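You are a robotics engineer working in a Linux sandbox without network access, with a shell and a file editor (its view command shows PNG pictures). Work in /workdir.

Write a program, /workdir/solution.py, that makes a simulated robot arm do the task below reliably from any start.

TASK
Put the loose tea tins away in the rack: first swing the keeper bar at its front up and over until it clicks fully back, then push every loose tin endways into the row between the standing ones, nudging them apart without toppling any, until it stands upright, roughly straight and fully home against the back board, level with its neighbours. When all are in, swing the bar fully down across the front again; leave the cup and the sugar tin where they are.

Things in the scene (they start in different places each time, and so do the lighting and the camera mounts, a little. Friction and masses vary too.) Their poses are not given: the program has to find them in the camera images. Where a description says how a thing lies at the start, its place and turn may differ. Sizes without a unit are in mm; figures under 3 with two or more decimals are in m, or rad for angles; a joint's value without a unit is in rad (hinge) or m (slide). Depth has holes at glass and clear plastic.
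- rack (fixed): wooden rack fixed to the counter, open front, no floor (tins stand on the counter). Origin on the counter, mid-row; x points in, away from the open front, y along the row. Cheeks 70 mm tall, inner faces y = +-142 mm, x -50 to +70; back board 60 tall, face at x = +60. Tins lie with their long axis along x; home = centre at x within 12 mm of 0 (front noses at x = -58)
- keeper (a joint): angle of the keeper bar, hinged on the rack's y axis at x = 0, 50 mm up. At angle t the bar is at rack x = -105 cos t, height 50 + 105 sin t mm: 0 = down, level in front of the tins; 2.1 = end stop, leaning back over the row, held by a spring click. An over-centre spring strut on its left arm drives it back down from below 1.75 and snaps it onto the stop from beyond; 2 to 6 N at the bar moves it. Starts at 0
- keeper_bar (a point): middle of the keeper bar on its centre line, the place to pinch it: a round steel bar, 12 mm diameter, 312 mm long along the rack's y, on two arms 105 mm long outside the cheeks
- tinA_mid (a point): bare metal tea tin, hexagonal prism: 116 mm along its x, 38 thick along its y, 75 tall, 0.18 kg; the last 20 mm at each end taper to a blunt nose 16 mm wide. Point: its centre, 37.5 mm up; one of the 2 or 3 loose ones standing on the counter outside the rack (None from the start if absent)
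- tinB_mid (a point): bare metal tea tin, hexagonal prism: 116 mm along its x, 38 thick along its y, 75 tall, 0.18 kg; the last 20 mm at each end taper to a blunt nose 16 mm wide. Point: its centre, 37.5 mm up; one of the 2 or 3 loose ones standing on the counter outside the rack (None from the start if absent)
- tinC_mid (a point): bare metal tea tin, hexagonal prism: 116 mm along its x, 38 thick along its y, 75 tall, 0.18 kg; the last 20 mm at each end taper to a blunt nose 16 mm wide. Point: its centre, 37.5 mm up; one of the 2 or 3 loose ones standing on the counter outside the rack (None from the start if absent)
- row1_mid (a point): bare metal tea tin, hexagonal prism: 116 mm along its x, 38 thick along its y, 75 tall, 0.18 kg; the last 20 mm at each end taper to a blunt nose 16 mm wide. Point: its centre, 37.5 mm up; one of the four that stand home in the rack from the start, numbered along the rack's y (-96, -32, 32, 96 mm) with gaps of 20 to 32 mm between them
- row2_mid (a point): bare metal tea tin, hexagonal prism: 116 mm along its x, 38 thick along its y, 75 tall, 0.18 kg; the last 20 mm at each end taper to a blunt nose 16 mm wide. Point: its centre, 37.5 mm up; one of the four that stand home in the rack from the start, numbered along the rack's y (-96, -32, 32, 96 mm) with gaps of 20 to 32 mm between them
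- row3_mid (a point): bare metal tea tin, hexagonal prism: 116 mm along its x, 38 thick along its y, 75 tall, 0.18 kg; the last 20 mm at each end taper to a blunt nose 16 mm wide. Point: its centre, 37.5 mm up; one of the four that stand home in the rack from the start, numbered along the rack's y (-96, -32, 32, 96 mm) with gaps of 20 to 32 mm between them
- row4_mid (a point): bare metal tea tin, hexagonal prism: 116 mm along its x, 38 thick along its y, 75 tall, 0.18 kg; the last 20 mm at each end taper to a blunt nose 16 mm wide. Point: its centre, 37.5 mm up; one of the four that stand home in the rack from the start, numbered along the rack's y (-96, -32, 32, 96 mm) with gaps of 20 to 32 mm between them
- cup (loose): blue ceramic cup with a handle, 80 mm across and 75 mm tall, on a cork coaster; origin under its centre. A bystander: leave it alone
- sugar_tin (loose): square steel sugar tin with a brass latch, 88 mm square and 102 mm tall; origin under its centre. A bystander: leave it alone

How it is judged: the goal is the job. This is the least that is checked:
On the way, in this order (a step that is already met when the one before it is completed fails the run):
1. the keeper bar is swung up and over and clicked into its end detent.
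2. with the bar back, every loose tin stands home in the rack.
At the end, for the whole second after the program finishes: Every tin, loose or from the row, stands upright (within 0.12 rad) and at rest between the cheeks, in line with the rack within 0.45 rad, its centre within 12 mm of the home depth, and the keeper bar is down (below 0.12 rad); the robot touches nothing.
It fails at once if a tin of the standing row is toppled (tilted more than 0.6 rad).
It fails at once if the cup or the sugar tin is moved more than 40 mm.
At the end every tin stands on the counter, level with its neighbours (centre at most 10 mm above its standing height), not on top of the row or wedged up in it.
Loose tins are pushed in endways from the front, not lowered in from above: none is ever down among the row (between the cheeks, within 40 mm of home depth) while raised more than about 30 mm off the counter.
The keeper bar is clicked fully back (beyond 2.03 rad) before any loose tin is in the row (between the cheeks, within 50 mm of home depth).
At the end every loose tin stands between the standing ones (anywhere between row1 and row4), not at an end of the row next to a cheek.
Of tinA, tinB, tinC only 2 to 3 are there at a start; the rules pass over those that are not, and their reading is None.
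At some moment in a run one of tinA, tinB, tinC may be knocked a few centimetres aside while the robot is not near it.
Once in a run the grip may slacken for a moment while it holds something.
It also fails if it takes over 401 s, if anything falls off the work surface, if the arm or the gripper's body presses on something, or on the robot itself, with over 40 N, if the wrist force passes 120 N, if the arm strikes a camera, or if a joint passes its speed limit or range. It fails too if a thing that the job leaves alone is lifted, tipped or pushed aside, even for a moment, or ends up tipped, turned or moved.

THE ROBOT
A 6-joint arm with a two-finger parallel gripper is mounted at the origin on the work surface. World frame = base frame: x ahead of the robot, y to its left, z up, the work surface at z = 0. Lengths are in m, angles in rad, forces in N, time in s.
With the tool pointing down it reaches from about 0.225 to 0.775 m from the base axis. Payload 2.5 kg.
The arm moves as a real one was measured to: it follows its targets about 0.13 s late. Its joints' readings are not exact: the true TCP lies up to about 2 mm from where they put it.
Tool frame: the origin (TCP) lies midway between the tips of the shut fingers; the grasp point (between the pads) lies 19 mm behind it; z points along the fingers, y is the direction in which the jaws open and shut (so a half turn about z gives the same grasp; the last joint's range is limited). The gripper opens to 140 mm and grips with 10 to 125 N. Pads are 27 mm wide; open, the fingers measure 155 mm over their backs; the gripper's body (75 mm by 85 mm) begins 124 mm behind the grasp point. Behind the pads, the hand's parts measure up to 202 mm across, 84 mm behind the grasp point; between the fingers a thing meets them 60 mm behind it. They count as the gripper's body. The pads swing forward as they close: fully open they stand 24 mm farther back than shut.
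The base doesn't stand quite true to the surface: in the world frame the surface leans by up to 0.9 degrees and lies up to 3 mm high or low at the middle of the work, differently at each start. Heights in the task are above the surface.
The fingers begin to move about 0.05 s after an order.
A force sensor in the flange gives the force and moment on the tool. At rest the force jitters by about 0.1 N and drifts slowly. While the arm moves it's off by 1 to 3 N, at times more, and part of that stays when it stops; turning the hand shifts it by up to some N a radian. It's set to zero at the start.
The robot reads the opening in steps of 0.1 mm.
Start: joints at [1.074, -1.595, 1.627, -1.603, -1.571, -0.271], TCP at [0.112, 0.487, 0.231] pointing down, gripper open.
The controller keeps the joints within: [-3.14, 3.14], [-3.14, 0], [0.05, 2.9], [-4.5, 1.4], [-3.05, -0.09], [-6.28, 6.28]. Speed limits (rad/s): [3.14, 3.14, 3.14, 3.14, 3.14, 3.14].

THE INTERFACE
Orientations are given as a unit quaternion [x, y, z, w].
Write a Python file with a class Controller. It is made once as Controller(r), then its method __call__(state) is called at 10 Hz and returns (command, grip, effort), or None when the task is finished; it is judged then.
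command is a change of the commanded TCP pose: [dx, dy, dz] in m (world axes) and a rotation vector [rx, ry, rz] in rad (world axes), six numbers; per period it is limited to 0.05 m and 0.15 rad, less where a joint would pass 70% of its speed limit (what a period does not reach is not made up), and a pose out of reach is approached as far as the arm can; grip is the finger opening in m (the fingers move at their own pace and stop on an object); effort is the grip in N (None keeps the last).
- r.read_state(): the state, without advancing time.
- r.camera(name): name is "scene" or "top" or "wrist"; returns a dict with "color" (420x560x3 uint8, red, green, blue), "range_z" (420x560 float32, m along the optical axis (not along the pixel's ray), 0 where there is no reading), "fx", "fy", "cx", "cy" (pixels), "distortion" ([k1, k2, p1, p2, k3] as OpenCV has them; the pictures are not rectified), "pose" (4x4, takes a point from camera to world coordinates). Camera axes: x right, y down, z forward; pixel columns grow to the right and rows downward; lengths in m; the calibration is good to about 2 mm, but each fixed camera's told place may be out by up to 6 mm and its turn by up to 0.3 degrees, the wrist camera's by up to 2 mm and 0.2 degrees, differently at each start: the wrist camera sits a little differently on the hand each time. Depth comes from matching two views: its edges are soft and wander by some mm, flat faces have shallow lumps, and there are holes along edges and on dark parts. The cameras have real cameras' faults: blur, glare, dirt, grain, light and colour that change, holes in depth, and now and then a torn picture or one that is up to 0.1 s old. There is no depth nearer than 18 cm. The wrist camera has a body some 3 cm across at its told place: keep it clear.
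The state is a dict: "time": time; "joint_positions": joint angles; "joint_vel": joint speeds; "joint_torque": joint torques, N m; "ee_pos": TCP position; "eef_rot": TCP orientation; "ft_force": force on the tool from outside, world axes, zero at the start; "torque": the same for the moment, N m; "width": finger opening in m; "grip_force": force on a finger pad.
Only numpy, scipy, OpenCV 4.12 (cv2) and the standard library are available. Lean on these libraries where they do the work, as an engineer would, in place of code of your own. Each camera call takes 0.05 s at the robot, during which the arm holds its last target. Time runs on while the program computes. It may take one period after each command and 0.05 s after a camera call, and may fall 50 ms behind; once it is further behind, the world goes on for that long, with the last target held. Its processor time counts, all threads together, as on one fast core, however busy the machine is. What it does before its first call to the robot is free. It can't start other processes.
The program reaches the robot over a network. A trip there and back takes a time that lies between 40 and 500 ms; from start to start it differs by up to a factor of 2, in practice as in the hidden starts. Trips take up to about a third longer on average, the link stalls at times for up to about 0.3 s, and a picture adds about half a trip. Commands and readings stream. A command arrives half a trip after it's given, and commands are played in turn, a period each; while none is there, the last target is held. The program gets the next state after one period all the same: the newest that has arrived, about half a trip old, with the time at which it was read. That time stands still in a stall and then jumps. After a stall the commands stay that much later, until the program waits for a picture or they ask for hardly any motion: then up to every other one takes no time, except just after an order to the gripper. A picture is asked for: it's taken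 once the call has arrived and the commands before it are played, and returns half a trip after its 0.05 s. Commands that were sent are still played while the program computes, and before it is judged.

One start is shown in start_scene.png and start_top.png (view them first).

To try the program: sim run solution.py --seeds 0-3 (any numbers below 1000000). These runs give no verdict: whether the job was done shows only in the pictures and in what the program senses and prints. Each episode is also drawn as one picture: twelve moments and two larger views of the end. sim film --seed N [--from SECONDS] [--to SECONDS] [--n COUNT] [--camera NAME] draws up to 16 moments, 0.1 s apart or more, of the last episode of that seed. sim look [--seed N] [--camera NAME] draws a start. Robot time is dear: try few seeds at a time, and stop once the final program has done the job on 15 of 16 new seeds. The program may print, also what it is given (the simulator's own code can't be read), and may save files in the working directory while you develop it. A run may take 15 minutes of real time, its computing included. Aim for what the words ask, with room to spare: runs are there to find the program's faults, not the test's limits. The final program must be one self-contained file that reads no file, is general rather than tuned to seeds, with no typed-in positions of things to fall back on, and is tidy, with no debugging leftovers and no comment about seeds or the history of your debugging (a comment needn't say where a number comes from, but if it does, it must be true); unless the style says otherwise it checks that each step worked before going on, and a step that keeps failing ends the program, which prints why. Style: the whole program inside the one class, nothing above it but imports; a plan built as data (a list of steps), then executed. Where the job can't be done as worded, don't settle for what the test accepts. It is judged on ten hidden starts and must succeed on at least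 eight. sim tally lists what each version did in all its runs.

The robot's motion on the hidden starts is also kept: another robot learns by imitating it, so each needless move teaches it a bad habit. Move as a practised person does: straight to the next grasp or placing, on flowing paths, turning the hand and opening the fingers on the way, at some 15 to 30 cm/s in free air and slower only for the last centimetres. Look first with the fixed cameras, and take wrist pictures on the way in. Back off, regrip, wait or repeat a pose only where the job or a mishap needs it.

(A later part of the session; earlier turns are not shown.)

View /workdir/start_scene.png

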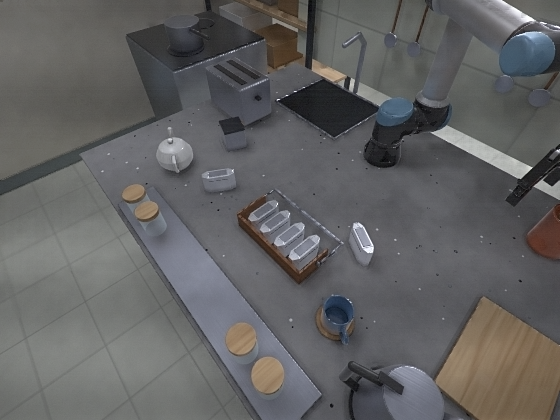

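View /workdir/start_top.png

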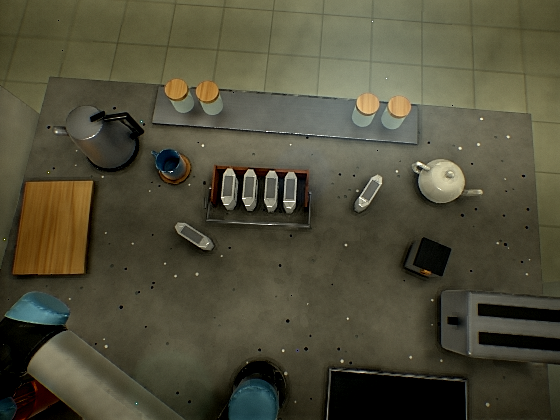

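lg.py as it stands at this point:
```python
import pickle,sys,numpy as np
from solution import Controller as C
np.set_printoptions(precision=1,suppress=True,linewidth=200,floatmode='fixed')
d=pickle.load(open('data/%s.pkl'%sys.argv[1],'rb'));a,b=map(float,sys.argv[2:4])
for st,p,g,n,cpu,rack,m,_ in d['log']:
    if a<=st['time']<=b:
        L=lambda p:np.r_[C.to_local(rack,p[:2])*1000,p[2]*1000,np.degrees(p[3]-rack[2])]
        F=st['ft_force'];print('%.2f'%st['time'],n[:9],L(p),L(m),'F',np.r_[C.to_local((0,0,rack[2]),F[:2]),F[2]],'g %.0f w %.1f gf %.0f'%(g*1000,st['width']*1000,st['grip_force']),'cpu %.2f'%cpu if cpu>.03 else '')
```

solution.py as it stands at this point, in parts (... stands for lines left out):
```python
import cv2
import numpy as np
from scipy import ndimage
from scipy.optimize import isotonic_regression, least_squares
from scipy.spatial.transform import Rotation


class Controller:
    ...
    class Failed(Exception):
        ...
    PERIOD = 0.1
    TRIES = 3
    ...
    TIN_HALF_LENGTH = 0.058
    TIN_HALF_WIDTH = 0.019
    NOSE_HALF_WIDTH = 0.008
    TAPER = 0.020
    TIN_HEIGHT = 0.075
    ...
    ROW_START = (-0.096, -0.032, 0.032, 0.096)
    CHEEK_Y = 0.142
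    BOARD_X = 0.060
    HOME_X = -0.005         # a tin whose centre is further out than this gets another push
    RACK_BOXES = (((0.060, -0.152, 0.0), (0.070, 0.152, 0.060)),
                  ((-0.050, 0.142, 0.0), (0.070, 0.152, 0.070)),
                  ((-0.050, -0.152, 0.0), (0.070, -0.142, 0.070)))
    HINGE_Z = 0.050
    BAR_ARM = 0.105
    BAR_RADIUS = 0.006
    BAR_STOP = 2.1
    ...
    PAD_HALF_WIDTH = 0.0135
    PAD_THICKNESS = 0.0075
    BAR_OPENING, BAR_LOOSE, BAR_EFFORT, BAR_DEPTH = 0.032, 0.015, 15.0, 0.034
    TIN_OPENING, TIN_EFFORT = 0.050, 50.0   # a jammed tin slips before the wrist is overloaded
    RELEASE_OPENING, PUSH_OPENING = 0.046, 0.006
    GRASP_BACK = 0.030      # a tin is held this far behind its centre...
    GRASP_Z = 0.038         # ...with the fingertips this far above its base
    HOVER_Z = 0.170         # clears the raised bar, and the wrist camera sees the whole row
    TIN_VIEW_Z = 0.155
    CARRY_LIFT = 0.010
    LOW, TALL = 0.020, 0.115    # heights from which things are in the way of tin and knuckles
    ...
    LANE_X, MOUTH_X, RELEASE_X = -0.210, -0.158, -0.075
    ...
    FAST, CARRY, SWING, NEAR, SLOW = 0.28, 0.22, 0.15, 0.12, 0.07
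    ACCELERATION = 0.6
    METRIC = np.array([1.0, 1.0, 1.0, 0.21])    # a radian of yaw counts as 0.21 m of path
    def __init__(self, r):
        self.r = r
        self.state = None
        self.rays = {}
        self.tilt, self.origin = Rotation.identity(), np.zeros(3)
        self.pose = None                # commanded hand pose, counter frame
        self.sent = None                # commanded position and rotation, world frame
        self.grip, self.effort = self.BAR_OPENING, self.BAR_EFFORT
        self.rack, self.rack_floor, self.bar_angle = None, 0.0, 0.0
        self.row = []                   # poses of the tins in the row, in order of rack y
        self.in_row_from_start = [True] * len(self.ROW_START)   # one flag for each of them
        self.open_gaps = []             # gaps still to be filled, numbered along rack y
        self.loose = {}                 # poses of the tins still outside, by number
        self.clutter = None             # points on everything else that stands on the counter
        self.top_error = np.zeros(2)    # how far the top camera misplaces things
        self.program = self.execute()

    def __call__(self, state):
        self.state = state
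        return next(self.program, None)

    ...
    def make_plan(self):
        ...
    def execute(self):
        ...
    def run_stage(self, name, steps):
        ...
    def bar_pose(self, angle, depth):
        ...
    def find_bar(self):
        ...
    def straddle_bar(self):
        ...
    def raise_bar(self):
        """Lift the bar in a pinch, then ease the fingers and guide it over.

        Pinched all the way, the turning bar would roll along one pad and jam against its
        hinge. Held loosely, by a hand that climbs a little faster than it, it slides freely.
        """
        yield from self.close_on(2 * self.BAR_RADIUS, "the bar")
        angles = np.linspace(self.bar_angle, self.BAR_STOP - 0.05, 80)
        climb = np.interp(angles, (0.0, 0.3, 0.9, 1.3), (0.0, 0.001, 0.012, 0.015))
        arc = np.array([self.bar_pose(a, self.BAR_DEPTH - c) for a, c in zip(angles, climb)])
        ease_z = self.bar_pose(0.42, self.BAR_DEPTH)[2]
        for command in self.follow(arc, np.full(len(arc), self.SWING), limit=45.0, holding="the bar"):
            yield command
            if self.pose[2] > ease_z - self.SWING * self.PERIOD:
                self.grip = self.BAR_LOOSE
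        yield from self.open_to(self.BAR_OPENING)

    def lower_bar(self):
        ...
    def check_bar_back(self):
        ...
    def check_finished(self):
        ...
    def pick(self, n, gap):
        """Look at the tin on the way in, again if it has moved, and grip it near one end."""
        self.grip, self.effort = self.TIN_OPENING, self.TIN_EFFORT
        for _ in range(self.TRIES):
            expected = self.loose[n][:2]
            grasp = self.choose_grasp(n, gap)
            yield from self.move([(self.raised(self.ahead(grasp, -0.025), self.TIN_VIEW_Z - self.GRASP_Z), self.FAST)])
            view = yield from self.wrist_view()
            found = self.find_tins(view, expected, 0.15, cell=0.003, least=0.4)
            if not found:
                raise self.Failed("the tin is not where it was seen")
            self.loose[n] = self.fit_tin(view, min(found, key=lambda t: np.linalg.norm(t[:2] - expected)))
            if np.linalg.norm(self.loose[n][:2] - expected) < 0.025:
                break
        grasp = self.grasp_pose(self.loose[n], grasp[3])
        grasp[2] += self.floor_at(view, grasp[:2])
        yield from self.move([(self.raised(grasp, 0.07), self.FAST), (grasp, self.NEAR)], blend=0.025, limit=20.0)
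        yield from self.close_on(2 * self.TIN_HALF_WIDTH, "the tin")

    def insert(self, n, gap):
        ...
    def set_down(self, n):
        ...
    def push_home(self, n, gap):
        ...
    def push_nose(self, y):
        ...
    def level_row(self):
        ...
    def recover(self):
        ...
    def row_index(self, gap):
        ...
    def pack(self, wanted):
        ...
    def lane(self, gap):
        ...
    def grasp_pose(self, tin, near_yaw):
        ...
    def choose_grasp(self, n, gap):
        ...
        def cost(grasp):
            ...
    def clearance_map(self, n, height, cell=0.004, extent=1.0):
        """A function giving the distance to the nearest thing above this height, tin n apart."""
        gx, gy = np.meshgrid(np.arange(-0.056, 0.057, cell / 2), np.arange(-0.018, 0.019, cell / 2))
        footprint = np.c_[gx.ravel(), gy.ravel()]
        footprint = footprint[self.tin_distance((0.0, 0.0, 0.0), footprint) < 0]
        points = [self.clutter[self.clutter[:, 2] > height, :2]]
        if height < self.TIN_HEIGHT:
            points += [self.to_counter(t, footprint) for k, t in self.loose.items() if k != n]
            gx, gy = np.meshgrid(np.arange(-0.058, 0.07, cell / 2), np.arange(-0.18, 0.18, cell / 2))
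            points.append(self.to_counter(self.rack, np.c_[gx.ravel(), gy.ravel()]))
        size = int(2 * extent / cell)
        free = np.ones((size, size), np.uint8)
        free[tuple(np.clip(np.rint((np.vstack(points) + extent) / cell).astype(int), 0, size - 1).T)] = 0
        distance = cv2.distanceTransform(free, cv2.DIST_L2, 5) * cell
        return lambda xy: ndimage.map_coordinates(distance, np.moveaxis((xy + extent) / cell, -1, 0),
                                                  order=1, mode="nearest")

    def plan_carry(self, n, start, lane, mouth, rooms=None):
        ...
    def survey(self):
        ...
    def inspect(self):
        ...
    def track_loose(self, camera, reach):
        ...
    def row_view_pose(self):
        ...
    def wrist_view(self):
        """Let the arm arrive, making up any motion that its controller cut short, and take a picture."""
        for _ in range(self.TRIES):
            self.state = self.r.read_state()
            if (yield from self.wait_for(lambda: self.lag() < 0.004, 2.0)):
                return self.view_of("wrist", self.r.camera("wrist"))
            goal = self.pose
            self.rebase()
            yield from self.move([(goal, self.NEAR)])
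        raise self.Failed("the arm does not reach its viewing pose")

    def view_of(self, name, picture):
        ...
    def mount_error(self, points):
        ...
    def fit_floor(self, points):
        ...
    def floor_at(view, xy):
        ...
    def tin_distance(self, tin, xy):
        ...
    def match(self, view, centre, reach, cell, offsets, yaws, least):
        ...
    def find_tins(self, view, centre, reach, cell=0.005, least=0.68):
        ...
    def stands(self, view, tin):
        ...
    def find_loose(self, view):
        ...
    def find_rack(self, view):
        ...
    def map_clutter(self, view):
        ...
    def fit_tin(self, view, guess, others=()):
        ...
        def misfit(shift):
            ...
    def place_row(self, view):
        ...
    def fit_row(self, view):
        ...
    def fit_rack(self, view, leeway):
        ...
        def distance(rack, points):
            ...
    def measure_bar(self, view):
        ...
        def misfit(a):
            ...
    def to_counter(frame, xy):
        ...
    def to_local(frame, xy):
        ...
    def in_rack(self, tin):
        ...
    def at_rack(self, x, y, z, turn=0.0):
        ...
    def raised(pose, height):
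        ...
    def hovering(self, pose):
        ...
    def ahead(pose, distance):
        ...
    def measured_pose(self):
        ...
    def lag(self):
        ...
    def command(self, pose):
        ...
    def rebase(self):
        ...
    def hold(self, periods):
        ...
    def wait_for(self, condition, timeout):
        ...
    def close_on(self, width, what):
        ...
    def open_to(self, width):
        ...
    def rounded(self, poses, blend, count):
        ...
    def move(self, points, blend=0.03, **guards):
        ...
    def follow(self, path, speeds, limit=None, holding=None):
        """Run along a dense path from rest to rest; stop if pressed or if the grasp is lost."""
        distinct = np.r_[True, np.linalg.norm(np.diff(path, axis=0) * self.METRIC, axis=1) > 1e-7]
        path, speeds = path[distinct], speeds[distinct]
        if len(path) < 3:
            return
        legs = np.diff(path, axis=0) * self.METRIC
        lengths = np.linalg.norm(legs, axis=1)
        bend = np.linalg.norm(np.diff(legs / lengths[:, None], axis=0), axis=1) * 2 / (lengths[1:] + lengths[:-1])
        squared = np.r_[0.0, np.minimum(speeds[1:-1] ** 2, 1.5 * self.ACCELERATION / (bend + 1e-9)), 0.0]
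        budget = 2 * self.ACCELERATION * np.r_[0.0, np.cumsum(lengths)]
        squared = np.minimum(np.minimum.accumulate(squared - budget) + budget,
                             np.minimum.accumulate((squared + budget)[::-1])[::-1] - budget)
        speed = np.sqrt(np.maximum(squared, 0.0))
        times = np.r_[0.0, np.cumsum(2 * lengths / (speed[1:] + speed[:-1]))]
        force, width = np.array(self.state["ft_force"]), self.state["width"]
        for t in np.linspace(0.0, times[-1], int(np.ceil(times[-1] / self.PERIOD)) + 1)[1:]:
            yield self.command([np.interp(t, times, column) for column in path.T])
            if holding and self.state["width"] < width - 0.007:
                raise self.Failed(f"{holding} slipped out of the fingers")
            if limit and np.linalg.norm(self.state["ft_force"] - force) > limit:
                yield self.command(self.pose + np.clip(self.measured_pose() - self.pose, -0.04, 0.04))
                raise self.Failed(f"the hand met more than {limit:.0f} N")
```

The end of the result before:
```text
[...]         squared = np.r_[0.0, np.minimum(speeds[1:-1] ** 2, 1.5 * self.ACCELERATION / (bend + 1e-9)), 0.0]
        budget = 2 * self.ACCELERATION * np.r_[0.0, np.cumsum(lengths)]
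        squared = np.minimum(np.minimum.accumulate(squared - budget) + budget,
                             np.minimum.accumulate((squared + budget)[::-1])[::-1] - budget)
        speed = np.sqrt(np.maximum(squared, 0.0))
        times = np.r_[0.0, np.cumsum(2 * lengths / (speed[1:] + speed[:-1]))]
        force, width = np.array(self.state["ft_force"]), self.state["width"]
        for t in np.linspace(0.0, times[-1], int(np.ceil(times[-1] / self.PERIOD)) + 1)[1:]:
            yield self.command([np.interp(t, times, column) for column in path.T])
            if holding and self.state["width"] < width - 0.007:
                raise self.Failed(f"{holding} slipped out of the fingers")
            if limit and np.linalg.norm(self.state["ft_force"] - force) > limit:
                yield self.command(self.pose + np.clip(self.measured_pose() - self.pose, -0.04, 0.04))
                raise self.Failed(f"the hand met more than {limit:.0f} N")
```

```bash
cd /workdir; python3 - <<'E'
s=open('solution.py').read()
def rep(start,end,new):
    global s
    a=s.index(start);b=s.index(end,a);s=s[:a]+new+s[b:]
def sub(a,b):
    global s
    assert s.count(a)==1,(a,s.count(a));s=s.replace(a,b)
rep("        ease_z =","        for command in",'''        give = np.clip(self.measured_pose() - self.pose, -0.003, 0.003)[:2]     # an off-centre pinch pulls the hand
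        arc[:, :2] += np.minimum(np.arange(len(arc)) / 4, 1.0)[:, None] * give
        ease_z = self.bar_pose(0.31, self.BAR_DEPTH)[2]
''')
sub("self.pose[2] > ease_z - self.SWING * self.PERIOD","self.pose[2] > ease_z")
sub('''        points = [self.clutter[self.clutter[:, 2] > height, :2]]
''','''        keeper_arms = [(x, y) for x in np.arange(0.03, 0.065, cell) for y in (-0.162, 0.162)]
        points = [self.clutter[self.clutter[:, 2] > height, :2], self.to_counter(self.rack, keeper_arms)]
''')
sub('''            yield from self.move([(self.raised(self.ahead(grasp, -0.025), self.TIN_VIEW_Z - self.GRASP_Z), self.FAST)])
''','''            lookout = self.raised(self.ahead(grasp, -0.025), self.TIN_VIEW_Z - self.GRASP_Z)
            yield from self.move([(lookout, self.FAST)])
''')
sub("        self.state = self.r.read_state()\n","        self.state = self.r.read_state()\n")
open('solution.py','w').write(s)
E
sed -n 298,505p solution.py; awk 'length>120' solution.py; sim run solution.py --seeds 100-103
```

```text

    def row_index(self, gap):
        """Index in the row of the first tin beyond this gap."""
        return int(np.flatnonzero(self.in_row_from_start)[gap + 1])

    def pack(self, wanted):
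        """The places along the row nearest to the wanted ones at which tins have room."""
        offsets = np.arange(len(wanted)) * (2 * self.TIN_HALF_WIDTH + 0.0005)
        end = self.CHEEK_Y - self.TIN_HALF_WIDTH - 0.005
        packed = isotonic_regression(np.asarray(wanted) - offsets).x
        return np.clip(packed, -end, end - offsets[-1]) + offsets

    def lane(self, gap):
        """Hand poses for lining up, entering and letting go, leaving room for later tins."""
        row = [self.in_rack(t) for t in self.row]
        ys = [t[1] for t in row]
        middles = {g: (ys[self.row_index(g) - 1] + ys[self.row_index(g)]) / 2 for g in self.open_gaps}
        wanted = sorted(ys + list(middles.values()))
        slot = self.pack(wanted)[wanted.index(middles[gap])]
        i = self.row_index(gap)
        right, left = (self.to_counter(t, (-self.TIN_HALF_LENGTH, 0.0))[1] for t in row[i - 1:i + 1])
        play = max((left - right) / 2 - 2 * self.NOSE_HALF_WIDTH - 0.008, 0.0)
        entry = np.clip(slot, (left + right) / 2 - play, (left + right) / 2 + play)
        return (self.at_rack(self.LANE_X, entry, self.GRASP_Z + self.CARRY_LIFT),
                self.at_rack(self.MOUTH_X, entry, self.GRASP_Z + 0.003),
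                self.at_rack(self.RELEASE_X, slot, self.GRASP_Z + 0.002))

    def grasp_pose(self, tin, near_yaw):
        yaw = near_yaw + (tin[2] - near_yaw + np.pi / 2) % np.pi - np.pi / 2
        return np.r_[self.to_counter((*tin[:2], yaw), (-self.GRASP_BACK, 0.0)), self.GRASP_Z, yaw]

    def choose_grasp(self, n, gap):
        """Hold the tin by the end that leaves room for the hand and gives the better carry."""
        lane, mouth, _ = self.lane(gap)
        near_end = self.grasp_pose(self.loose[n], self.rack[2])
        far_end = self.grasp_pose(self.loose[n], near_end[3] - np.copysign(np.pi, near_end[3] - self.rack[2]))
        rooms = self.clearance_map(n, self.LOW), self.clearance_map(n, self.TALL)

        def cost(grasp):
            reach = self.TIN_OPENING / 2 + self.PAD_THICKNESS
            fingers = self.to_counter(grasp[[0, 1, 3]], [(0.0, -reach), (0.0, reach)])
            squeeze = np.maximum(0.016 - rooms[0](fingers), 0.0).sum()
            squeeze += np.maximum(0.055 - rooms[1](fingers), 0.0).sum()
            turn = self.METRIC[3] * abs(grasp[3] - self.pose[3])
            return self.plan_carry(n, grasp, lane, mouth, rooms)[0] + 0.5 * turn + 60 * squeeze

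        return min((near_end, far_end), key=cost)

    def clearance_map(self, n, height, cell=0.004, extent=1.0):
        """A function giving the distance to the nearest thing above this height, tin n apart."""
        gx, gy = np.meshgrid(np.arange(-0.056, 0.057, cell / 2), np.arange(-0.018, 0.019, cell / 2))
        footprint = np.c_[gx.ravel(), gy.ravel()]
        footprint = footprint[self.tin_distance((0.0, 0.0, 0.0), footprint) < 0]
        keeper_arms = [(x, y) for x in np.arange(0.03, 0.065, cell) for y in (-0.162, 0.162)]
        points = [self.clutter[self.clutter[:, 2] > height, :2], self.to_counter(self.rack, keeper_arms)]
        if height < self.TIN_HEIGHT:
            points += [self.to_counter(t, footprint) for k, t in self.loose.items() if k != n]
            gx, gy = np.meshgrid(np.arange(-0.058, 0.07, cell / 2), np.arange(-0.18, 0.18, cell / 2))
            points.append(self.to_counter(self.rack, np.c_[gx.ravel(), gy.ravel()]))
        size = int(2 * extent / cell)
        free = np.ones((size, size), np.uint8)
        free[tuple(np.clip(np.rint((np.vstack(points) + extent) / cell).astype(int), 0, size - 1).T)] = 0
        distance = cv2.distanceTransform(free, cv2.DIST_L2, 5) * cell
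        return lambda xy: ndimage.map_coordinates(distance, np.moveaxis((xy + extent) / cell, -1, 0),
                                                  order=1, mode="nearest")

    def plan_carry(self, n, start, lane, mouth, rooms=None):
        """Cost, way points and corner blend of the carry to the lane.

        The tin skims the counter, where a slip does no harm, and curves around what is
        in the way. Only if it is hemmed in is it lifted over.
        """
        low, tall = rooms or (self.clearance_map(n, self.LOW), self.clearance_map(n, self.TALL))
        blend = 0.12
        lifted = self.raised(start, self.CARRY_LIFT)
        steps = np.arange(-0.21, 0.22, 0.035)
        vias = np.array([(lifted + lane) / 2] + [lifted + (dx, dy, 0.0, share * (lane[3] - lifted[3]))
                                                 for dx in steps for dy in steps for share in (0.0, 0.35, 0.7, 1.0)])
        paths = np.concatenate(self.rounded(np.broadcast_arrays(start, lifted, vias, lane, mouth), blend, 6))
        travelled = np.cumsum(np.linalg.norm(np.diff(paths, axis=0, prepend=paths[:1]) * self.METRIC, axis=-1), axis=0)
        forward = np.stack([np.cos(paths[..., 3]), np.sin(paths[..., 3])], axis=-1)
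        sideways = forward[..., ::-1] * (-1.0, 1.0)
        # Discs (ahead, aside, radius) that cover the tin with the fingers, and the knuckles above.
        discs = [(low, -0.018, 0.0, 0.011), (low, 0.0, 0.0, 0.034), (low, 0.035, 0.0, 0.019),
                 (low, 0.062, 0.0, 0.019), (low, 0.079, 0.0, 0.011),
                 (tall, 0.0, -0.03, 0.04), (tall, 0.0, 0.03, 0.04)]
        clear = np.array([room(paths[..., :2] + a * forward + b * sideways) - r for room, a, b, r in discs])
        wanted = np.minimum(clear[:, :1] + 0.1 * travelled, clear[:, -1:] + 0.1 * (travelled[-1] - travelled))
        crowding = np.maximum(np.minimum(wanted, 0.03) - clear, 0.0)
        crowding = (crowding / np.maximum(clear + 0.01, 0.005)).max(axis=(0, 1))
        inward = np.maximum(0.28 - np.hypot(paths[..., 0], paths[..., 1]).min(axis=0), 0.0)
        cost = travelled[-1] + 0.4 * crowding + 10 * inward
        cost[0] -= 0.02
        best = int(np.argmin(cost))
        over = travelled[-1, 0] + 0.35
        if over < cost[best]:
            return over, [self.raised(start, 0.14), self.raised(lane, 0.13), lane], 0.025
        return cost[best], [lifted, vias[best], lane], blend

    # ------------------------------------------------------------------ looking

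    def survey(self):
        """Find the counter, the rack, the loose tins and the clutter with the fixed cameras."""
        pictures = [(name, self.r.camera(name)) for name in ("top", "scene")]
        slope_x, slope_y, height = np.mean([self.view_of(*p)["floor"] for p in pictures], axis=0)
        self.tilt, self.origin = Rotation.from_rotvec([slope_y, -slope_x, 0.0]), np.array([0.0, 0.0, height])
        self.rebase()
        for _ in range(self.TRIES):
            top, scene = (self.view_of(*p) for p in pictures)
            if self.find_rack(top) or self.find_rack(scene):
                tins = self.find_loose(top)
                tins += [t for t in self.find_loose(scene)
                         if all(np.linalg.norm(t[:2] - known[:2]) > 0.035 for known in tins)]
                if len(tins) in (2, 3):
                    self.loose = dict(enumerate(tins))
                    self.map_clutter(top)
                    return
            pictures = [(name, self.r.camera(name)) for name in ("top", "scene")]
        raise self.Failed("the fixed cameras do not show the rack and two or three loose tins")

    def inspect(self):
        """See if a loose tin has moved, and measure bar, rack and row with the wrist camera."""
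        if self.loose:
            self.track_loose("top", 0.1)
        for attempt in range(1, self.TRIES + 1):
            try:
                view = yield from self.wrist_view()
                angle = self.measure_bar(view) or 0.0
                self.bar_angle = self.BAR_STOP if angle > self.BAR_STOP - 0.06 else angle
                self.fit_rack(view, leeway=0.006)
                self.fit_row(view)
                return
            except self.Failed:
                if attempt == self.TRIES:
                    raise

    def track_loose(self, camera, reach):
        """Update the loose tins that a fixed camera shows; those that the arm hides stay as they were."""
        view = self.view_of(camera, self.r.camera(camera))
        for n, old in self.loose.items():
            for tin in self.find_tins(view, old[:2], reach + 0.08):
                nearest = min([*self.loose.values(), *self.row], key=lambda t: np.linalg.norm(t[:2] - tin[:2]))
                if nearest is old and np.linalg.norm(old[:2] - tin[:2]) < reach:
                    self.loose[n] = self.fit_tin(view, tin)
                    break

    def row_view_pose(self):
        y = np.clip(self.to_local(self.rack, self.pose[:2])[1], -0.02, 0.055)
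        return self.at_rack(-0.060, y, self.HOVER_Z)

    def wrist_view(self):
        """Let the arm arrive, making up any motion that its controller cut short, and take a picture."""
        for _ in range(self.TRIES):
            self.state = self.r.read_state()
            if (yield from self.wait_for(lambda: self.lag() < 0.004, 2.0)):
                return self.view_of("wrist", self.r.camera("wrist"))
            goal = self.pose
            self.rebase()
            yield from self.move([(goal, self.NEAR)])
        raise self.Failed("the arm does not reach its viewing pose")

    def view_of(self, name, picture):
        """Turn a picture into points (x, y, height above the counter) and tin-top evidence.

        Each pixel's ray is cut with the plane of the tin tops ("cut"); its "label" is 1
        if the ray ends there, -1 if it passes on below and 0 if something hides the plane.
        """
        depth = picture["range_z"]
        if name not in self.rays:
            matrix = np.array([[picture["fx"], 0, picture["cx"]], [0, picture["fy"], picture["cy"]], [0, 0, 1]])
            pixels = np.indices(depth.shape)[::-1].reshape(2, -1).T.astype(np.float32)
            flat = cv2.undistortPoints(pixels[:, None], matrix, np.asarray(picture["distortion"], float))
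            self.rays[name] = np.c_[flat[:, 0], np.ones(len(flat))].reshape(*depth.shape, 3)
        turn = self.tilt.inv().as_matrix()
        eye = turn @ (picture["pose"][:3, 3] - self.origin)
        if name == "top":
            eye[:2] -= self.top_error
        seen = depth > 0
        points = (self.rays[name][seen] * depth[seen, None]) @ (turn @ picture["pose"][:3, :3]).T + eye
        if name == "wrist":
            error = self.mount_error(points)
            points, eye = points[points[:, 2] < self.pose[2] - 0.012] - error, eye - error
        else:
            reach = np.hypot(points[:, 0], points[:, 1])
            points = points[(points[:, 0] > 0.1) & (reach > 0.2) & (reach < 0.95) & (points[:, 2] > -0.03)]
        floor = self.fit_floor(points[np.hypot(points[:, 0], points[:, 1]) < 0.78])
        points[:, 2] -= points[:, :2] @ floor[:2] + floor[2]
        eye[2] -= eye[:2] @ floor[:2] + floor[2]
        above = points[:, 2] - self.TIN_HEIGHT
        share = (eye[2] - self.TIN_HEIGHT) / (eye[2] - points[:, 2])
        band = 0.004 if name == "wrist" else 0.013
        return {"points": points, "floor": floor, "cut": eye[:2] + (points[:, :2] - eye[:2]) * share[:, None],
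                "label": np.where(above < -band, -1, above < band)}

    def mount_error(self, points):
        """How far the wrist camera misplaces things, judged by where it sees the pads' front edges."""
        hand = self.pose[[0, 1, 3]]
        pads = self.to_local(hand, points[abs(points[:, 2] - self.pose[2] - 0.018) < 0.011, :2])
        middle = (self.state["width"] + self.PAD_THICKNESS) / 2
        errors = []
        for y in (-middle, middle):
            offsets = pads - (self.PAD_HALF_WIDTH, y)
            edge = offsets[(abs(offsets[:, 0]) < 0.004) & (abs(offsets[:, 1]) < 0.0065)]
            if len(edge) < 60:
                return np.zeros(3)
            errors.append(np.median(edge, axis=0))
        return np.r_[self.to_counter((0.0, 0.0, hand[2]), np.mean(errors, axis=0)), 0.0]

seed 100: ran (43.54 s, 0.78 s of it while the program computed)
  peaks (forces smoothed over 0.04 s; joint_speed as a share of its limit): {'wrist_N': 7.41, 'joint_speed': 0.41}
  printed:
    Done: the tins are in the row and the bar is down.
seed 101: ran (72.15 s, 1.09 s of it while the program computed)
  peaks (forces smoothed over 0.04 s; joint_speed as a share of its limit): {'wrist_N': 14.18, 'joint_speed': 0.41}
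  printed:
    Try 1 to put tin 3 into the row failed at 47.9 s: the hand met more than 28 N
    Done: the tins are in the row and the bar is down.
seed 102: ran (57.78 s, 1.06 s of it while the program computed)
  peaks (forces smoothed over 0.04 s; joint_speed as a share of its limit): {'wrist_N': 19.45, 'joint_speed': 0.41}
  printed:
    Done: the tins are in the row and the bar is down.
seed 103: ran (44.08 s, 0.69 s of it while the program computed)
  peaks (forces smoothed over 0.04 s; joint_speed as a share of its limit): {'wrist_N': 17.38, 'joint_speed': 0.41}
  printed:
    Done: the tins are in the row and the bar is down.
seed 100 drawn, picture: /workdir/pics/film_29_100.png
seed 101 drawn, picture: /workdir/pics/film_29_101.png
seed 102 drawn, picture: /workdir/pics/film_29_102.png
seed 103 drawn, picture: /workdir/pics/film_29_103.png
4 run
```

```bash
cd /workdir; cat solution.py devtail.py > dev.py; sim run dev.py --seeds 101 | tee out.txt; python3 lg.py $(grep -o 'run_[0-9]*' out.txt) 41.5 48.5 | cut -c1-120; python3 - <<'E'
import pickle,glob,numpy as np
from scipy.spatial.transform import Rotation as R
np.set_printoptions(precision=1,suppress=True,linewidth=200)
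for f in sorted(glob.glob('data/run_81*'))+sorted(glob.glob('data/run_*'))[-1:]:
    d=pickle.load(open(f,'rb'));o=[]
    for n,p,st,pose,step in d['pics']:
        if n=='wrist':
            e=d['tilt'].inv().apply(p['pose'][:3,3]-d['origin'])-pose[:3]
            o.append(step[:4]+str((R.from_euler('xz',[np.pi,pose[3]]).inv().apply(e)*1000-(80.93,19.22,-223.77))[:2]))
    print(f[-8:],*o)
E
```

```text
seed 101: ran (72.58 s, 1.13 s of it while the program computed)
  peaks (forces smoothed over 0.04 s; joint_speed as a share of its limit): {'wrist_N': 14.31, 'joint_speed': 0.41}
  printed:
    t 11.5 (1 -93 0.00) (3 -32 0.00) (2 29 -0.01) (2 94 -0.00)
    t 23.6 (1 -92 0.00) (3 -37 0.07) (4 2 0.04) (3 43 -0.07) (2 94 -0.00)
    t 36.1 (1 -116 0.17) (-26 -81 0.16) (3 -34 0.01) (3 3 -0.00) (3 42 -0.05) (2 94 0.01)
    t 40.5 (1 -117 0.16) (4 -78 0.17) (2 -34 -0.00) (3 4 -0.01) (3 43 -0.05) (2 94 0.00)
    Try 1 to put tin 3 into the row failed at 47.6 s: the hand met more than 28 N
    tin 2 moved [ -35.  -99. -680.] recover
    t 50.8 (2 -116 0.17) (4 -78 0.15) (3 -34 -0.01) (4 4 0.01) (3 43 -0.04) (1 95 -0.01)
    t 63.0 (1 -117 0.15) (3 -79 0.13) (3 -38 0.05) (3 0 0.08) (3 39 0.08) (4 77 0.04) (2 119 -0.10)
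    t 70.6 (0 -118 0.13) (3 -78 0.14) (3 -37 0.06) (3 -2 0.01) (2 38 0.05) (2 77 0.04) (2 119 -0.11)
    Done: the tins are in the row and the bar is down.
    run_8362753179 bar -0.004 rack [643.9 -10.6  25.5] spread [1.1 1.4 2.7] up [2.1, 2.1, 2.1, 2.1, 2.11, 2.1] maxF {'find_bar': 2, 'straddle_bar': 4, 'raise_bar': 15, 'check_bar_back': 4, 'pick': 6, 'insert': 25, 'push_home': 4, 'push_nose': 11, 'level_row': 4, 'recover': 4, 'lower_bar': 8, 'check_finished': 3}
seed 101 drawn, picture: /workdir/pics/film_30_101.png
1 run
41.52 pick [-60.6  51.0 167.8  20.1] [-59.7 -16.7 171.6   0.8] F [ 2.4 -1.7  0.2] g 50 w 38.7 gf 0 
41.63 pick [-60.9  70.2 166.7  25.7] [-59.8 -10.4 171.2   2.6] F [ 3.2 -1.9 -0.6] g 50 w 49.9 gf 0 
41.76 pick [-61.2  89.5 165.6  31.2] [-59.9   2.5 170.5   6.3] F [ 2.8 -3.0 -0.9] g 50 w 50.1 gf 0 
41.87 pick [-61.4 108.8 164.5  36.7] [-60.1  18.9 169.6  11.0] F [ 1.8 -1.2 -0.4] g 50 w 50.1 gf 0 
41.97 pick [-61.7 128.1 163.4  42.2] [-60.3  36.9 168.5  16.1] F [1.7 1.2 0.3] g 50 w 50.1 gf 0 
42.05 pick [-61.9 147.3 162.3  47.7] [-60.5  52.8 167.7  20.7] F [1.6 0.8 0.1] g 50 w 50.1 gf 0 
42.14 pick [-62.2 166.6 161.2  53.2] [-60.7  70.4 166.7  25.7] F [ 2.4  0.3 -0.5] g 50 w 50.1 gf 0 
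42.25 pick [-62.4 185.9 160.1  58.7] [-61.0  91.2 165.5  31.7] F [2.0 1.0 1.5] g 50 w 50.1 gf 0 
42.35 pick [-62.7 205.1 159.0  64.2] [-61.2 110.5 164.4  37.2] F [ 0.9  1.4 -0.1] g 50 w 50.1 gf 0 
42.45 pick [-62.9 224.4 157.9  69.7] [-61.5 129.8 163.3  42.7] F [ 1.8  1.5 -0.2] g 50 w 50.1 gf 0 
42.52 pick [-63.2 242.7 156.9  75.0] [-61.7 144.2 162.5  46.8] F [1.2 0.7 0.3] g 50 w 50.1 gf 0 
42.67 pick [-63.3 257.1 156.1  79.1] [-62.0 169.3 161.0  54.0] F [ 1.4  0.4 -0.7] g 50 w 50.1 gf 0 
42.75 pick [-63.5 267.3 155.5  82.0] [-62.2 184.6 160.2  58.4] F [0.2 0.7 1.3] g 50 w 50.1 gf 0 
42.87 pick [-63.5 272.5 155.2  83.5] [-62.5 206.8 158.9  64.7] F [ 2.0 -0.1  0.2] g 50 w 50.1 gf 0 
42.97 pick [-63.6 275.7 155.0  84.4] [-62.8 222.5 158.0  69.2] F [ 1.2  1.4 -0.2] g 50 w 50.1 gf 0 
43.02 pick [-63.6 275.7 155.0  84.4] [-62.9 231.6 157.5  71.8] F [ 0.5 -0.1  0.8] g 50 w 50.1 gf 0 
43.17 pick [-63.6 275.7 155.0  84.4] [-63.2 252.8 156.3  77.9] F [-0.1  0.7 -0.8] g 50 w 50.1 gf 0 
43.26 pick [-63.6 275.7 155.0  84.4] [-63.4 263.1 155.7  80.8] F [-1.0  0.6  0.3] g 50 w 50.1 gf 0 
43.36 pick [-63.6 275.7 155.0  84.4] [-63.5 270.1 155.3  82.8] F [-0.9  0.3 -0.6] g 50 w 50.1 gf 0 
43.46 pick [-63.3 277.1 152.7  84.4] [-63.6 274.1 155.1  83.9] F [-1.1 -0.4 -0.5] g 50 w 50.1 gf 0 cpu 0.05
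44.04 pick [-62.6 281.5 145.7  84.5] [-63.6 275.7 155.0  84.4] F [-0.8 -0.1 -0.2] g 50 w 50.1 gf 0 
44.13 pick [-61.4 288.7 134.1  84.7] [-63.6 275.7 155.0  84.4] F [-0.5 -0.4 -0.3] g 50 w 50.1 gf 0 
44.22 pick [-59.9 297.5 117.2  84.9] [-63.6 275.7 155.0  84.4] F [-0.6 -0.4 -0.5] g 50 w 50.1 gf 0 
44.33 pick [-59.1 302.4  99.4  85.0] [-63.5 276.1 154.5  84.4] F [-1.1 -0.4 -0.1] g 50 w 50.1 gf 0 
44.44 pick [-58.9 303.4  85.9  85.0] [-63.0 278.2 151.1  84.4] F [-1.2  0.3  1.3] g 50 w 50.1 gf 0 
44.52 pick [-58.9 303.4  74.4  85.0] [-62.3 281.9 145.1  84.5] F [-0.8 -0.1  0.7] g 50 w 50.1 gf 0 
44.63 pick [-58.9 303.4  62.9  85.0] [-60.9 289.4 132.6  84.7] F [-0.5 -1.4  0.9] g 50 w 50.1 gf 0 
44.72 pick [-58.9 303.4  51.4  85.0] [-59.9 295.7 119.5  84.8] F [-1.6  0.3  0.4] g 50 w 50.1 gf 0 
44.82 pick [-58.9 303.4  43.2  85.0] [-59.3 300.8 102.7  84.9] F [ 0.3 -0.2 -0.3] g 50 w 50.1 gf 0 
44.94 pick [-58.9 303.4  40.5  85.0] [-59.0 303.1  85.3  85.0] F [-0.4  1.1 -0.1] g 50 w 50.1 gf 0 
45.03 pick [-58.9 303.4  40.5  85.0] [-58.9 303.4  74.4  85.0] F [-0.4  0.9 -0.8] g 50 w 50.1 gf 0 
45.12 pick [-58.9 303.4  40.5  85.0] [-58.9 303.4  63.8  85.0] F [-0.5  0.5  0.2] g 0 w 50.1 gf 0 
45.23 pick [-58.9 303.4  40.5  85.0] [-59.0 303.4  52.1  85.0] F [-0.4  0.1  0.6] g 0 w 50.1 gf 0 
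45.33 pick [-58.9 303.4  40.5  85.0] [-59.1 303.4  45.0  85.0] F [-1.1 -0.2 -0.4] g 0 w 50.1 gf 0 
45.44 pick [-58.9 303.4  40.5  85.0] [-59.1 303.4  41.2  85.0] F [-1.3  0.1 -0.1] g 0 w 50.1 gf 0 
45.53 insert [-58.9 303.4  43.4  85.0] [-58.9 303.4  40.6  85.0] F [-6.7 -0.9 24.2] g 0 w 36.7 gf 42 
45.64 insert [-59.5 302.7  46.6  84.8] [-58.8 303.5  40.8  85.0] F [-1.4 -0.5  3.6] g 0 w 36.5 gf 50 
45.74 insert [-62.8 298.0  48.2  83.4] [-58.8 303.5  40.8  85.0] F [-1.3 -0.6  3.7] g 0 w 36.5 gf 50 
45.83 insert [-68.7 289.5  49.3  81.0] [-58.8 303.5  40.8  85.0] F [-1.6 -0.8  3.9] g 0 w 36.5 gf 50 
45.88 insert [-77.3 277.3  50.0  77.5] [-58.8 303.4  40.8  85.0] F [ 0.0 -0.0 -0.6] g 0 w 36.5 gf 50 
46.03 insert [-86.8 263.7  50.4  73.5] [-59.3 303.2  43.3  84.9] F [-1.0  0.1 -2.3] g 0 w 36.5 gf 50 
46.12 insert [-96.3 250.2  50.5  69.6] [-60.2 301.9  45.8  84.5] F [-0.8  1.1 -2.8] g 0 w 36.5 gf 50 
46.24 insert [-105.5  236.8   50.5   65.6] [-64.1 296.2  47.9  82.9] F [ 0.3  0.0 -2.5] g 0 w 36.5 gf 50 
46.31 insert [-114.4  223.8   50.4   61.5] [-68.0 290.7  48.7  81.3] F [ 0.0  0.7 -2.6] g 0 w 36.5 gf 50 
46.39 insert [-122.8  211.1   50.4   57.2] [-74.2 281.7  49.5  78.7] F [ 0.6  0.1 -2.1] g 0 w 36.5 gf 50 
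46.52 insert [-131.0  198.7   50.4   52.8] [-86.2 264.5  50.1  73.8] F [-0.1  0.6 -1.4] g 0 w 36.5 gf 50 
46.63 insert [-138.8  186.5   50.3   48.3] [-96.3 249.9  50.3  69.6] F [-0.6  1.1 -1.0] g 0 w 36.5 gf 50 
46.73 insert [-146.4  174.5   50.3   43.7] [-104.8  237.7   50.3   65.9] F [-0.3 -0.7 -1.0] g 0 w 36.5 gf 50 
46.83 insert [-114.6  213.8   50.3   46.0] [-114.4  223.6   50.3   61.4] F [-0.0  0.6 -3.1] g 0 w 36.5 gf 50 
46.91 insert [-114.6  213.8   50.3   46.0] [-120.8  214.1   50.3   58.2] F [ 0.5 -0.8 -2.5] g 0 w 36.5 gf 50 
47.00 insert [-114.6  213.8   50.3   46.0] [-128.3  202.6   50.3   54.2] F [ 0.7  0.5 -2.6] g 0 w 36.5 gf 50 
47.12 insert [-114.6  213.8   50.3   46.0] [-138.2  187.3   50.2   48.6] F [ 0.6  1.8 -3.6] g 0 w 36.5 gf 50 
47.24 insert [-114.6  213.8   50.3   46.0] [-138.2  184.8   50.3   45.3] F [-3.5 -5.0 -3.2] g 0 w 36.5 gf 50 
47.34 insert [-114.6  213.8   48.4   46.0] [-121.3  204.4   50.8   45.7] F [ 2.5  3.7 -1.6] g 0 w 36.5 gf 50 
47.44 insert [-114.6  213.8   43.6   46.0] [-116.4  211.6   50.1   46.0] F [ 1.0  1.3 -2.0] g 0 w 36.5 gf 50 
47.53 insert [-114.6  213.8   41.7   46.0] [-115.5  213.0   50.0   46.0] F [ 1.4  0.5 -2.7] g 0 w 36.5 gf 50 
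47.62 recover [-114.6  213.8   41.7   46.0] [-115.2  213.3   50.0   46.0] F [ 0.8  0.2 -2.6] g 0 w 36.5 gf 50 
47.71 recover [-114.6  213.8   41.7   46.0] [-115.1  213.3   50.0   46.0] F [ 1.2  0.7 -2.3] g 49 w 36.5 gf 50 
47.83 recover [-114.6  213.8   41.7   46.0] [-115.0  213.4   48.0   46.0] F [ 1.1  0.7 -2.1] g 49 w 36.5 gf 50 
47.94 recover [-114.6  213.8   44.7   46.0] [-115.1  213.3   44.2   46.0] F [ 0.6  0.8 -2.6] g 49 w 36.5 gf 50 
48.04 recover [-114.6  213.8   53.3   46.0] [-115.2  213.3   42.1   46.0] F [ 1.1  0.4 -2.2] g 49 w 36.5 gf 50 
48.14 recover [-114.6  213.8   65.0   46.0] [-115.0  213.4   41.7   46.0] F [1.1 0.2 0.6] g 49 w 47.2 gf 0 
48.21 recover [-114.6  213.8   76.8   46.0] [-114.9  213.4   41.7   46.0] F [0.8 0.4 0.2] g 49 w 48.4 gf 0 
48.33 recover [-114.6  213.8   88.5   46.0] [-115.0  213.4   42.2   46.0] F [ 1.1  0.4 -0.0] g 49 w 48.6 gf 0 
48.44 recover [-114.6  213.8  100.3   46.0] [-115.1  213.4   45.7   46.0] F [1.5 0.2 0.1] g 49 w 48.6 gf 0 
4597.pkl find[ 0. -0.] chec[ 0. -0.] pick[-0.  0.] push[ 0. -0.] pick[ 0. -0.] push[0. 0.] chec[ 0. -0.]
7026.pkl find[ 0.  -0.1] chec[ 0.1 -0.1] pick[0.2 0.1] push[-0.  0.] pick[-0.  0.] push[-0.1 -0. ] chec[-0.  0.]
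3134.pkl find[ 0. -0.] chec[ 0. -0.] pick[ 0. -0.] push[ 0. -0.] pick[0. 0.] push[ 0. -0.] pick[ 0. -0.] push[ 0. -0.] chec[ 0. -0.]
4840.pkl find[ 0.  -0.1] chec[ 0.1 -0.1] pick[ 0.1 -0.1] push[-0. -0.] pick[-0.  -0.1] push[-0. -0.] pick[-0.  -0.1] push[-0. -0.] chec[ 0.  -0.1]
3179.pkl find[ 0. -0.] chec[ 0. -0.] pick[ 0. -0.] push[ 0. -0.] pick[ 0. -0.] push[ 0. -0.] push[ 0. -0.] pick[ 0. -0.] reco[-0.3  0.4] pick[-0.5  0. ] push[-0.3  0.4] chec[-0.3  0.4]
```

```bash
cd /workdir; python3 - <<'E'
s=open('solution.py').read()
def sub(a,b):
    global s
    assert s.count(a)==1,(a,s.count(a));s=s.replace(a,b)
sub("import cv2\n","from collections import deque\n\nimport cv2\n")
sub("        self.rays = {}\n","        self.forces = deque(maxlen=7)   # the latest wrist force readings\n        self.rays = {}\n")
sub("        self.state = state\n","        self.state = state\n        self.forces.append(np.array(state[\"ft_force\"]))\n")
sub('force, width = np.array(self.state["ft_force"]), self.state["width"]','unloaded, width = np.median(self.forces, axis=0), self.state["width"]')
sub('if limit and np.linalg.norm(self.state["ft_force"] - force) > limit:','if limit and all(np.linalg.norm(force - unloaded) > limit for force in list(self.forces)[-2:]):')
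sub('limit=45.0, holding="the bar"','limit=55.0, holding="the bar"')
open('solution.py','w').write(s)
E
sim run solution.py --seeds 200-203; sim run solution.py --seeds 204-207
```

```text
seed 200: ran (45.92 s, 0.74 s of it while the program computed)
  peaks (forces smoothed over 0.04 s; joint_speed as a share of its limit): {'wrist_N': 11.91, 'joint_speed': 0.41}
  printed:
    Done: the tins are in the row and the bar is down.
seed 201: ran (60.26 s, 0.97 s of it while the program computed)
  peaks (forces smoothed over 0.04 s; joint_speed as a share of its limit): {'wrist_N': 16.32, 'joint_speed': 0.41}
  printed:
    Done: the tins are in the row and the bar is down.
seed 202: ran (59.28 s, 0.98 s of it while the program computed)
  peaks (forces smoothed over 0.04 s; joint_speed as a share of its limit): {'wrist_N': 13.53, 'joint_speed': 0.41}
  printed:
    Done: the tins are in the row and the bar is down.
seed 203: ran (45.41 s, 0.79 s of it while the program computed)
  peaks (forces smoothed over 0.04 s; joint_speed as a share of its limit): {'wrist_N': 17.75, 'joint_speed': 0.41}
  printed:
    Done: the tins are in the row and the bar is down.
seed 200 drawn, picture: /workdir/pics/film_34_200.png
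seed 201 drawn, picture: /workdir/pics/film_34_201.png
seed 202 drawn, picture: /workdir/pics/film_34_202.png
seed 203 drawn, picture: /workdir/pics/film_34_203.png
4 run
seed 204: ran (60.0 s, 0.98 s of it while the program computed)
  peaks (forces smoothed over 0.04 s; joint_speed as a share of its limit): {'wrist_N': 15.81, 'joint_speed': 0.41}
  printed:
    Done: the tins are in the row and the bar is down.
seed 205: ran (59.0 s, 0.92 s of it while the program computed)
  peaks (forces smoothed over 0.04 s; joint_speed as a share of its limit): {'wrist_N': 12.88, 'joint_speed': 0.41}
  printed:
    Done: the tins are in the row and the bar is down.
seed 206: ran (58.31 s, 0.94 s of it while the program computed)
  peaks (forces smoothed over 0.04 s; joint_speed as a share of its limit): {'wrist_N': 18.15, 'joint_speed': 0.41}
  printed:
    Done: the tins are in the row and the bar is down.
seed 207: ran (59.76 s, 0.9 s of it while the program computed)
  peaks (forces smoothed over 0.04 s; joint_speed as a share of its limit): {'wrist_N': 20.11, 'joint_speed': 0.41}
  printed:
    Done: the tins are in the row and the bar is down.
seed 204 drawn, picture: /workdir/pics/film_38_204.png
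seed 205 drawn, picture: /workdir/pics/film_38_205.png
seed 206 drawn, picture: /workdir/pics/film_38_206.png
seed 207 drawn, picture: /workdir/pics/film_38_207.png
4 run
```

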